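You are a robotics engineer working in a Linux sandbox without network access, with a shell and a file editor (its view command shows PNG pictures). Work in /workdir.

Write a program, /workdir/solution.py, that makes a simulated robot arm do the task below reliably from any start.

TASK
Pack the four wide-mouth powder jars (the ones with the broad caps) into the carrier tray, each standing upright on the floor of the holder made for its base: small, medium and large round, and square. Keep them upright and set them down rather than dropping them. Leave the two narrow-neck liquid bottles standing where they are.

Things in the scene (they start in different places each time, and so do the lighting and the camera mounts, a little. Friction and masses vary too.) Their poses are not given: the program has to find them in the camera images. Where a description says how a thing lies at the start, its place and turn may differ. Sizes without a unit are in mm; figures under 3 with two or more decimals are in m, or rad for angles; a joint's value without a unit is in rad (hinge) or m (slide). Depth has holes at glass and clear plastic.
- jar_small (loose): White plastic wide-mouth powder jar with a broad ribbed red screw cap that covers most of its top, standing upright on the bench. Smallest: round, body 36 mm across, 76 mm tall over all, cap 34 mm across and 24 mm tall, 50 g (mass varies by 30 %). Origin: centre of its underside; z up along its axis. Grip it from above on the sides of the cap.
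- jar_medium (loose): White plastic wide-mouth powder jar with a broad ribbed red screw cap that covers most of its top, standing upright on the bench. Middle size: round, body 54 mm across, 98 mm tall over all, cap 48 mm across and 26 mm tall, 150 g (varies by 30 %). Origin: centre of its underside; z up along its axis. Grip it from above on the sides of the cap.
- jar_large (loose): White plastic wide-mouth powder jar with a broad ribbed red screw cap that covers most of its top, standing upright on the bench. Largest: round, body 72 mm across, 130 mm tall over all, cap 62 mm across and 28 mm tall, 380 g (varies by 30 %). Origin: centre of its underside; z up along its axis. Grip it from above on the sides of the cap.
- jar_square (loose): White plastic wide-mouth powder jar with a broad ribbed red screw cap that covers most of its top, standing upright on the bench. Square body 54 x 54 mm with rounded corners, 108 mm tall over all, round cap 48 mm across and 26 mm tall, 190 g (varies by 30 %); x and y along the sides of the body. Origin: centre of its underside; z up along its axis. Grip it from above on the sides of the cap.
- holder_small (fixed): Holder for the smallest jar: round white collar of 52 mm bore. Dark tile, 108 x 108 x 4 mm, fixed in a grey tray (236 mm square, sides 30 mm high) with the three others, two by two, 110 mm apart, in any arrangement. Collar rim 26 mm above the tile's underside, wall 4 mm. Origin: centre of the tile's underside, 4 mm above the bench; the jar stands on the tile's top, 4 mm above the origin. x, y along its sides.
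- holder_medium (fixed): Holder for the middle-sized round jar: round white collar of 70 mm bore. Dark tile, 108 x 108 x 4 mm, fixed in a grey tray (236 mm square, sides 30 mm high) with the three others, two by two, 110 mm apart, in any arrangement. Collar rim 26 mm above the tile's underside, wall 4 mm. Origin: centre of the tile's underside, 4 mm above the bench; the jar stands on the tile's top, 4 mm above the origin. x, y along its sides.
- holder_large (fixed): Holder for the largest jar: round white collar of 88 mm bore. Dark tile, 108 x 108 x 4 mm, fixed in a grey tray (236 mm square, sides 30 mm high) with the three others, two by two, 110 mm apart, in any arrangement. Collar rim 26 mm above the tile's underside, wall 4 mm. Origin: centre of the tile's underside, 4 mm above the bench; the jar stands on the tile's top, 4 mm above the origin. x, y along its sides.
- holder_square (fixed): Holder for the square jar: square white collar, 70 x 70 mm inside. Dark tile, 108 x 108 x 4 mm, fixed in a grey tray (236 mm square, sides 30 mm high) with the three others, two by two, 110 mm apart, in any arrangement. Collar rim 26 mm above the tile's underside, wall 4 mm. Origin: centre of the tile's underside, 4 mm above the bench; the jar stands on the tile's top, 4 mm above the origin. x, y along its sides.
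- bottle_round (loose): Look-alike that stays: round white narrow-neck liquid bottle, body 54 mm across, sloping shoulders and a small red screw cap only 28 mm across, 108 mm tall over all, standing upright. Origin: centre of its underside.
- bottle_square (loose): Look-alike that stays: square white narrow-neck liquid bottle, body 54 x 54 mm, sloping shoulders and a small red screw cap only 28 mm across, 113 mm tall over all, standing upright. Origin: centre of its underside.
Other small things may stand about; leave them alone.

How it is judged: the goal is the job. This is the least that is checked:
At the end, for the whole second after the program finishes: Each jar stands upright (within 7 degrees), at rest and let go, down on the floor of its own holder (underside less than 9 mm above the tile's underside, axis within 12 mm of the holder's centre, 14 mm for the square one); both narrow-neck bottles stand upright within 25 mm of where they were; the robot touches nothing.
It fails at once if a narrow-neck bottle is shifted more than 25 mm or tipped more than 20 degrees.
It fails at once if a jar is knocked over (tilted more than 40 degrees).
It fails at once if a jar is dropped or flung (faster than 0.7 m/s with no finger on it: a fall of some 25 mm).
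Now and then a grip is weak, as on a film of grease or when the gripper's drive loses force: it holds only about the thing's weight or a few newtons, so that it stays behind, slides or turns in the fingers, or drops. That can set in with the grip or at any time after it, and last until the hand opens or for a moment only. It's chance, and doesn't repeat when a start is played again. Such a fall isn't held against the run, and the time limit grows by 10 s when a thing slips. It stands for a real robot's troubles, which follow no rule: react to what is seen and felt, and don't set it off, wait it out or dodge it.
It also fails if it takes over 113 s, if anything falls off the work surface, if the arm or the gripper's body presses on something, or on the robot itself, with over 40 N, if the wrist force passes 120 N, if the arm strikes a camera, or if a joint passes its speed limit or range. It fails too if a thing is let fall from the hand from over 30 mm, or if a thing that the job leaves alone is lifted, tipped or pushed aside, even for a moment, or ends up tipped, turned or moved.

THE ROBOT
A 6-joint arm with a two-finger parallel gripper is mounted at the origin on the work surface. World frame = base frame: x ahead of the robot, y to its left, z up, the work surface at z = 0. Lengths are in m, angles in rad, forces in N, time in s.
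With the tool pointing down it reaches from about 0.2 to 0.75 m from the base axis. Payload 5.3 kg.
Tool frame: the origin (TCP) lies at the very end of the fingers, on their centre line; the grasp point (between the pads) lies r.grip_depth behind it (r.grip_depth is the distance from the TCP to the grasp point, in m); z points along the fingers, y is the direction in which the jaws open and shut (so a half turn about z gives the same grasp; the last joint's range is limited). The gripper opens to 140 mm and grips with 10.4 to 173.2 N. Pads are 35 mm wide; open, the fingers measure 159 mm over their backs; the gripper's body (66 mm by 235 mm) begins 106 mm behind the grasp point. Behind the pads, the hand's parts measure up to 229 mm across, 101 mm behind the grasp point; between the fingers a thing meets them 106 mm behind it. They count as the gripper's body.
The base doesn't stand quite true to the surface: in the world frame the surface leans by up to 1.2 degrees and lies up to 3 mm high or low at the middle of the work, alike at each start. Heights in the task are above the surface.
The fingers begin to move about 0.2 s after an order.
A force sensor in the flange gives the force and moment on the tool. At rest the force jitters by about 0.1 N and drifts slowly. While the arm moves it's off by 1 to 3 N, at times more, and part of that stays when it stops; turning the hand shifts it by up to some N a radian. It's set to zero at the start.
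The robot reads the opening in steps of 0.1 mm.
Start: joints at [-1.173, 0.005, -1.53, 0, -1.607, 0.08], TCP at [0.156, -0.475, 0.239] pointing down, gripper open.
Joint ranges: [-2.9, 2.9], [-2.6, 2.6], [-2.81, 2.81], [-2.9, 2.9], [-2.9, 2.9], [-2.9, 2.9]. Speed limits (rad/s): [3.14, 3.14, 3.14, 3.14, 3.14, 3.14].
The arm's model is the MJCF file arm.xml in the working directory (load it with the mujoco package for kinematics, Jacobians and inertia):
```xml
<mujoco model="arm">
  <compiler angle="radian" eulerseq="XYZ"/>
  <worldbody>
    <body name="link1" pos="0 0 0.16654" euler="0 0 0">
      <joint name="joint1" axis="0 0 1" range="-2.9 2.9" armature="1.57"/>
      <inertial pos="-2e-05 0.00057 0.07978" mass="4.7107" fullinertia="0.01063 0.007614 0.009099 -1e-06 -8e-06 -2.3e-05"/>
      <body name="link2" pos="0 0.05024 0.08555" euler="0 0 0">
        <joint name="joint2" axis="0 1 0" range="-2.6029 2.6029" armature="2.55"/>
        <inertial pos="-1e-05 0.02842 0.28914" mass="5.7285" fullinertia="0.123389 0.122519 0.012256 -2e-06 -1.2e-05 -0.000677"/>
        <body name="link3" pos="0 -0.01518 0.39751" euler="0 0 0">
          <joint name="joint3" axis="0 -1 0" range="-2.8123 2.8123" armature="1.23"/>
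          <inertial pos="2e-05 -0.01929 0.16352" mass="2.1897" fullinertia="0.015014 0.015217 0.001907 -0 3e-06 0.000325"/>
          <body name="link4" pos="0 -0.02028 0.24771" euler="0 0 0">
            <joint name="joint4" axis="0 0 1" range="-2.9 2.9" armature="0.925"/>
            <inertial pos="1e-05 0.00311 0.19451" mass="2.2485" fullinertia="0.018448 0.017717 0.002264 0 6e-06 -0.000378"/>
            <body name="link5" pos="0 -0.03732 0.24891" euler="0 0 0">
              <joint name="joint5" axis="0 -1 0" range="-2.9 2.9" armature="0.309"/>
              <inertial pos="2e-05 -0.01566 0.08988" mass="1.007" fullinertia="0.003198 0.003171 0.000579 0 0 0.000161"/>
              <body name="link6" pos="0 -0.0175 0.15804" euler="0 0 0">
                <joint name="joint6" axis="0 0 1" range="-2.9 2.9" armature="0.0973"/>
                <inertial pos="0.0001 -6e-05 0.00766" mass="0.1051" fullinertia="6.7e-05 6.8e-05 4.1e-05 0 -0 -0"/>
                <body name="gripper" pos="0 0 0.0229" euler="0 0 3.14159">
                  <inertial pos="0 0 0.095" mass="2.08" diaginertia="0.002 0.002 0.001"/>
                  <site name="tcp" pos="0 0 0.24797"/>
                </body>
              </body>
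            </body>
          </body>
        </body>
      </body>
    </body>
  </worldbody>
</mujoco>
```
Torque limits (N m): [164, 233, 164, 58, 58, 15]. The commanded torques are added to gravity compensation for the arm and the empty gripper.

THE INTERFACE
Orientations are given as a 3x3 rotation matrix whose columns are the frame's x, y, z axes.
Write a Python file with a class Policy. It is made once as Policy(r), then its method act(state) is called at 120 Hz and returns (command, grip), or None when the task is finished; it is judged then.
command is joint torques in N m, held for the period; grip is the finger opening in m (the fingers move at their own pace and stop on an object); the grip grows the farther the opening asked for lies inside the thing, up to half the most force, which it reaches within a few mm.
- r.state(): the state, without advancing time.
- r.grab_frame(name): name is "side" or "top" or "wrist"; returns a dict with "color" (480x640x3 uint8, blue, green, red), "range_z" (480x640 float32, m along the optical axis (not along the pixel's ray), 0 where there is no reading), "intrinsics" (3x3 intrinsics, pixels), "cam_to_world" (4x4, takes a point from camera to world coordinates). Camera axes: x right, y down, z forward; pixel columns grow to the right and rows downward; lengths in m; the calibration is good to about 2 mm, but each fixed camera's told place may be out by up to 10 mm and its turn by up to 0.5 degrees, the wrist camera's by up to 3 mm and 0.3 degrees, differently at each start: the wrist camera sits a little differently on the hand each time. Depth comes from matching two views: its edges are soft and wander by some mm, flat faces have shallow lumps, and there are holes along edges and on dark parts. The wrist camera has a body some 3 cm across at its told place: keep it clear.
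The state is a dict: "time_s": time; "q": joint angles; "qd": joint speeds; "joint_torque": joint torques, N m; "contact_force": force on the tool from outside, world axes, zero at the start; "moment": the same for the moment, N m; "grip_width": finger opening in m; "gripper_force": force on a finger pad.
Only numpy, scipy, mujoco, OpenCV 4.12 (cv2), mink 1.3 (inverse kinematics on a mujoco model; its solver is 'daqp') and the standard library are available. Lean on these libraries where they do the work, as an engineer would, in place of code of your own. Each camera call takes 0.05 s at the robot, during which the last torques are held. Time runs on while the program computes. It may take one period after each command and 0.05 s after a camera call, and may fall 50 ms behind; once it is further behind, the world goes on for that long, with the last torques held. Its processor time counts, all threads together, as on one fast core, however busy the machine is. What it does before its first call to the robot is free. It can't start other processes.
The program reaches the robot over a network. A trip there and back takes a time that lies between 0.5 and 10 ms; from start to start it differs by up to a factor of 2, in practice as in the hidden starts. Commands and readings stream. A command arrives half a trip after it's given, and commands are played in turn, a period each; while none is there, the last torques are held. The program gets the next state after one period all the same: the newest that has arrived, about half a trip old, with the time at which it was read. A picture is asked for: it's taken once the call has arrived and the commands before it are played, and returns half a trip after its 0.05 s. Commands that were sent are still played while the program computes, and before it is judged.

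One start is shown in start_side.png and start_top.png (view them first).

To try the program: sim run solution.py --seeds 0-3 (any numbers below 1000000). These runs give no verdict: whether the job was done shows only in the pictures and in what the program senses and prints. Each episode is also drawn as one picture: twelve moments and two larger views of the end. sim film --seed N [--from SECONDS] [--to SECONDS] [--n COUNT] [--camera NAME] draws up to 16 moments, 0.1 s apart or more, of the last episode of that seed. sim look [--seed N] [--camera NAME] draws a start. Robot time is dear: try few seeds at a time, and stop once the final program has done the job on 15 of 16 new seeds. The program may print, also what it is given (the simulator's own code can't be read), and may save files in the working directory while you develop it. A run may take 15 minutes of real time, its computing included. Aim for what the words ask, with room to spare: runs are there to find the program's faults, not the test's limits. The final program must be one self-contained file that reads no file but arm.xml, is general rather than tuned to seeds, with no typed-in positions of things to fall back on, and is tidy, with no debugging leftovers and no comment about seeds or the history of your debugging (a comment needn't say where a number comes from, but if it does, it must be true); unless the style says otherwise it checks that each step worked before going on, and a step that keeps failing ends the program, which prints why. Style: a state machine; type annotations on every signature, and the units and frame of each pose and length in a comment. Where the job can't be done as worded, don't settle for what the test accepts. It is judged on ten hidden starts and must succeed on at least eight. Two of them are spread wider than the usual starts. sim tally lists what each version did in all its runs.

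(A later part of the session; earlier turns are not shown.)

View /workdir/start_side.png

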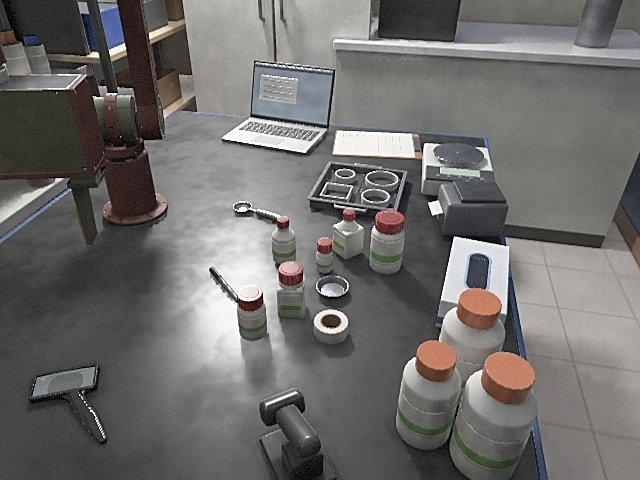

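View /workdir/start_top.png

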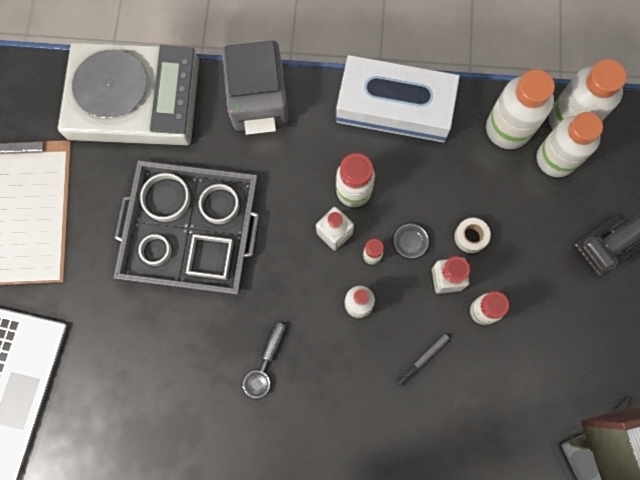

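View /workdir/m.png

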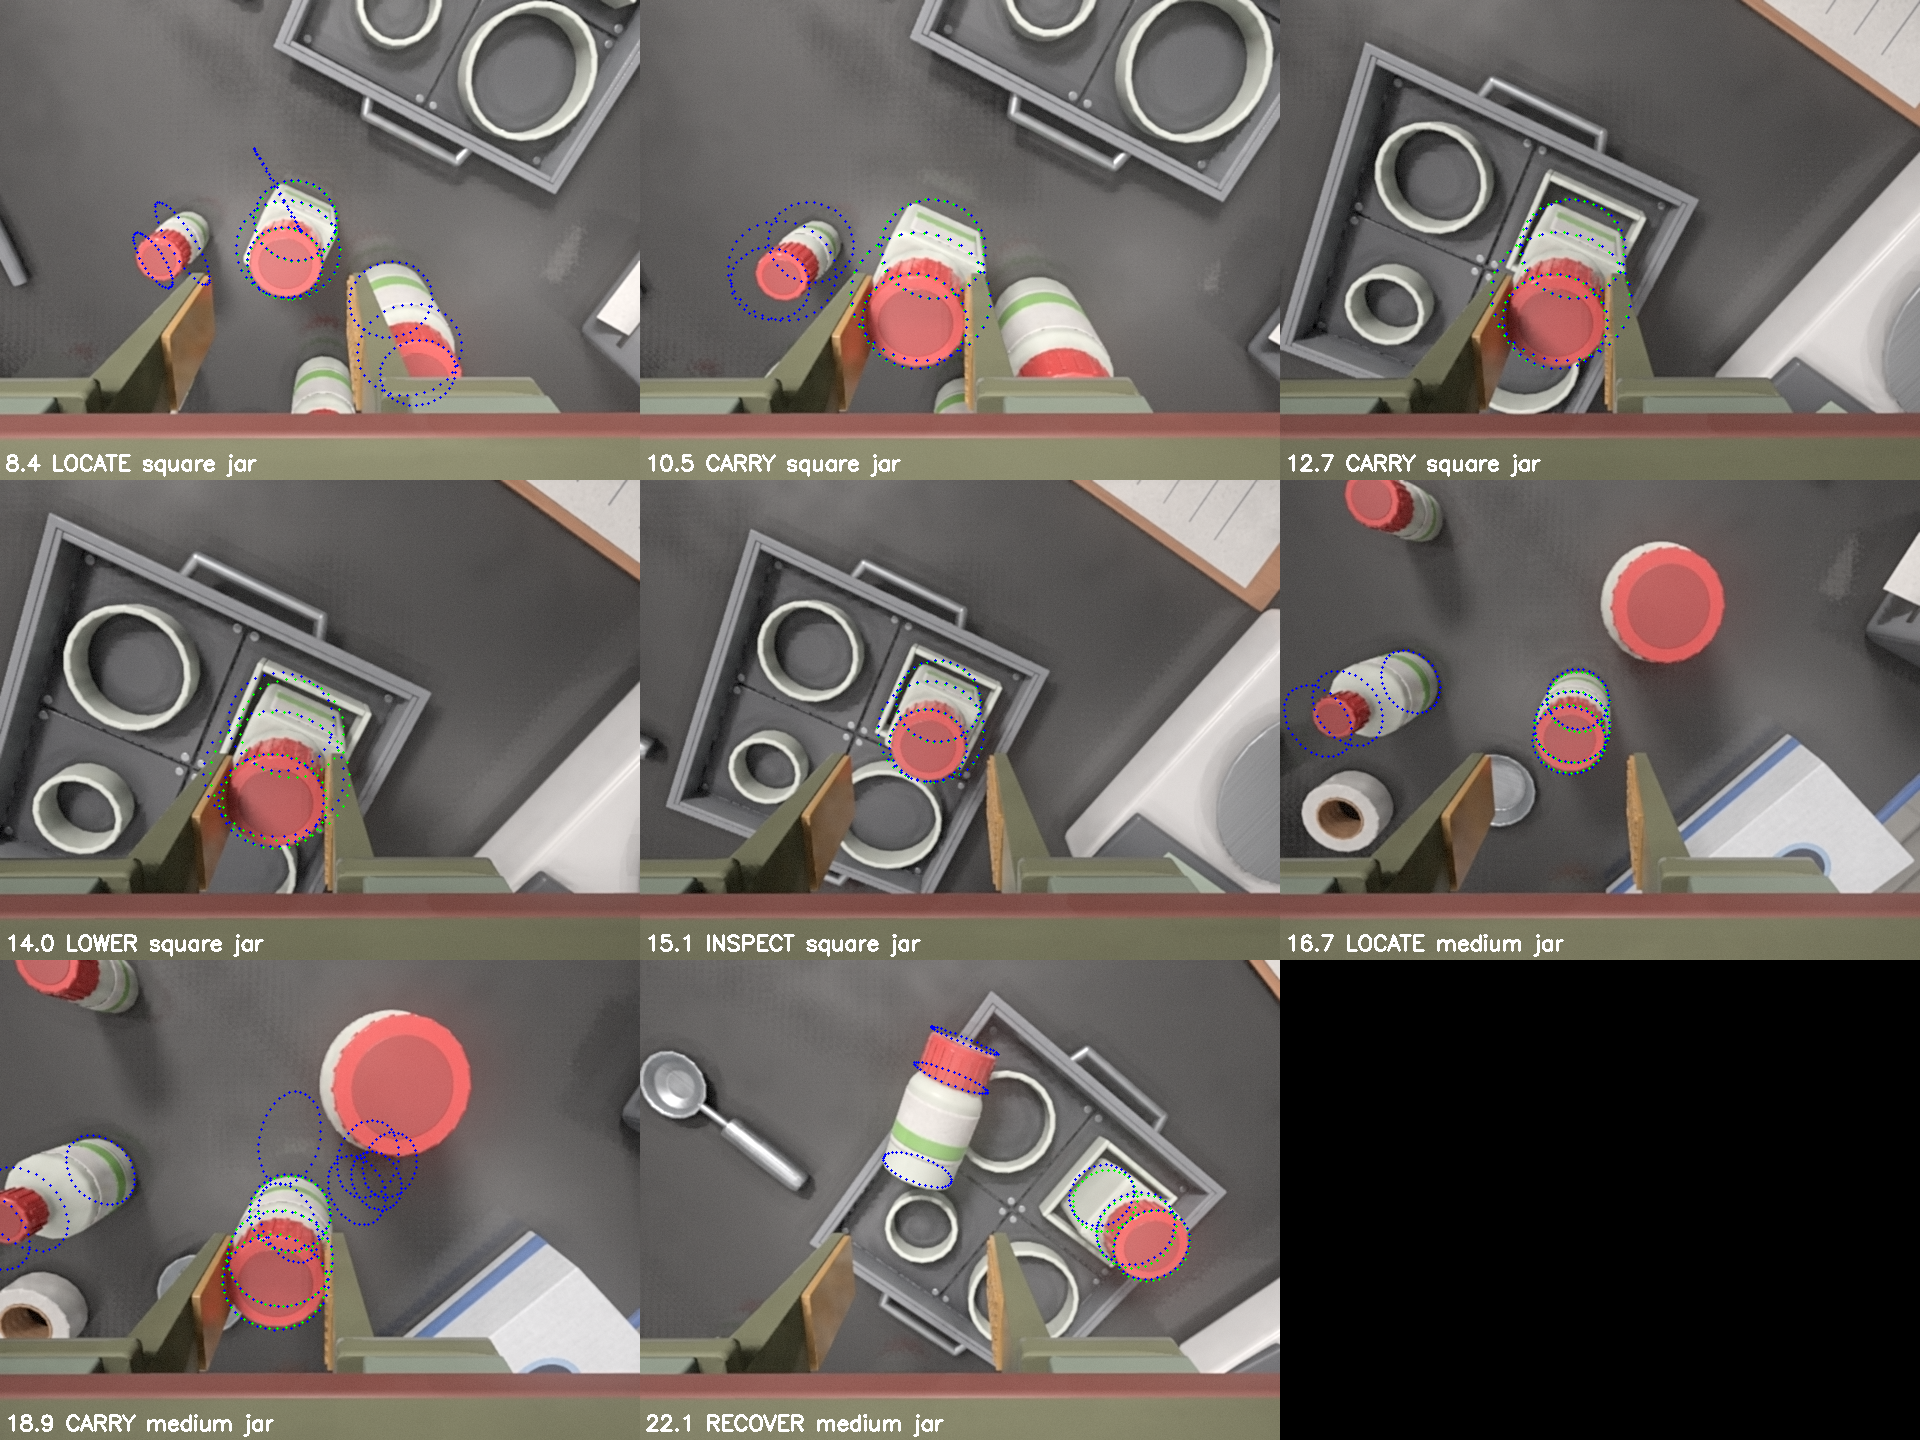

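```bash
cd /workdir; cat > dev/ed.py <<'E'
class Ed:
    def __init__(e): e.s=open('solution.py').read()
    def rep(e,a,b):
        assert e.s.count(a)==1,(a,e.s.count(a));e.s=e.s.replace(a,b)
    def between(e,a,b,new):
        i=e.s.index(a);j=e.s.index(b,i) if b else len(e.s);e.s=e.s[:i]+new+e.s[j:]
    def save(e): open('solution.py','w').write(e.s)
E
PYTHONPATH=dev python - <<'E'
from ed import Ed
e=Ed()
e.rep('''    core = cv2.morphologyEx((red & view.smooth).astype(np.uint8),
                            cv2.MORPH_OPEN''','''    raised = red & view.smooth & (heights > 0.006)  # not a cap's reflection in the bench
    core = cv2.morphologyEx(raised.astype(np.uint8), cv2.MORPH_OPEN''')
e.rep('''    red = view.points[blob & view.smooth]
''','''    area = np.sum((view.depth[blob] / view.intrinsics[0, 0]) ** 2)  # m^2, as the camera sees it
    if area < 0.5 * kind.cap * kind.cap_height:
        return None
    red = view.points[blob & view.smooth]
''')
e.rep('''        return pose
    yaws =''','''        return pose
    local = local[::len(local) // 600 + 1]
    yaws =''')
e.save()
E
python dev/mk.py; sim run dev/rec.py --seeds 1-2
```

```text
seed 1: ran (48.37 s, 1.07 s of it while the program computed)
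  peaks (forces smoothed over 0.04 s; joint_speed as a share of its limit): {'wrist_N': 6.56, 'joint_speed': 0.66}
  printed:
    47.0 seated small jar True [0.1 0.8 0.4] yaw -0
    47.0 seated medium jar True [-0.8 -0.3  0.4] yaw -0
    47.0 seated large jar True [ 1.1 -1.4  0.3] yaw -0
    47.0 seated square jar True [-0.2 -0.2 -0.1] yaw -0
    47.0 s: all four jars stand in their holders
    dev/r140373.pkl cam [-0.0005 -0.0029 -0.    ] fric [1.05 1.12 1.05 0.9  1.07 1.04] n [0.012  0.0143 0.9998]
seed 2: ran (23.07 s, 0.81 s of it while the program computed)
  peaks (forces smoothed over 0.04 s; joint_speed as a share of its limit): {'wrist_N': 6.18, 'joint_speed': 0.66}
  printed:
    21.7 s: gave up in CARRY: the tool can't reach [0.588 0.189 0.158]
    dev/r140084.pkl cam [-0.001   0.0007 -0.    ] fric [1.08 1.21 1.16 0.9  1.06 1.04] n [0.0144 0.0153 0.9998]
seed 1 drawn, picture: /workdir/pics/film_4_1.png
seed 2 drawn, picture: /workdir/pics/film_4_2.png
2 run
```

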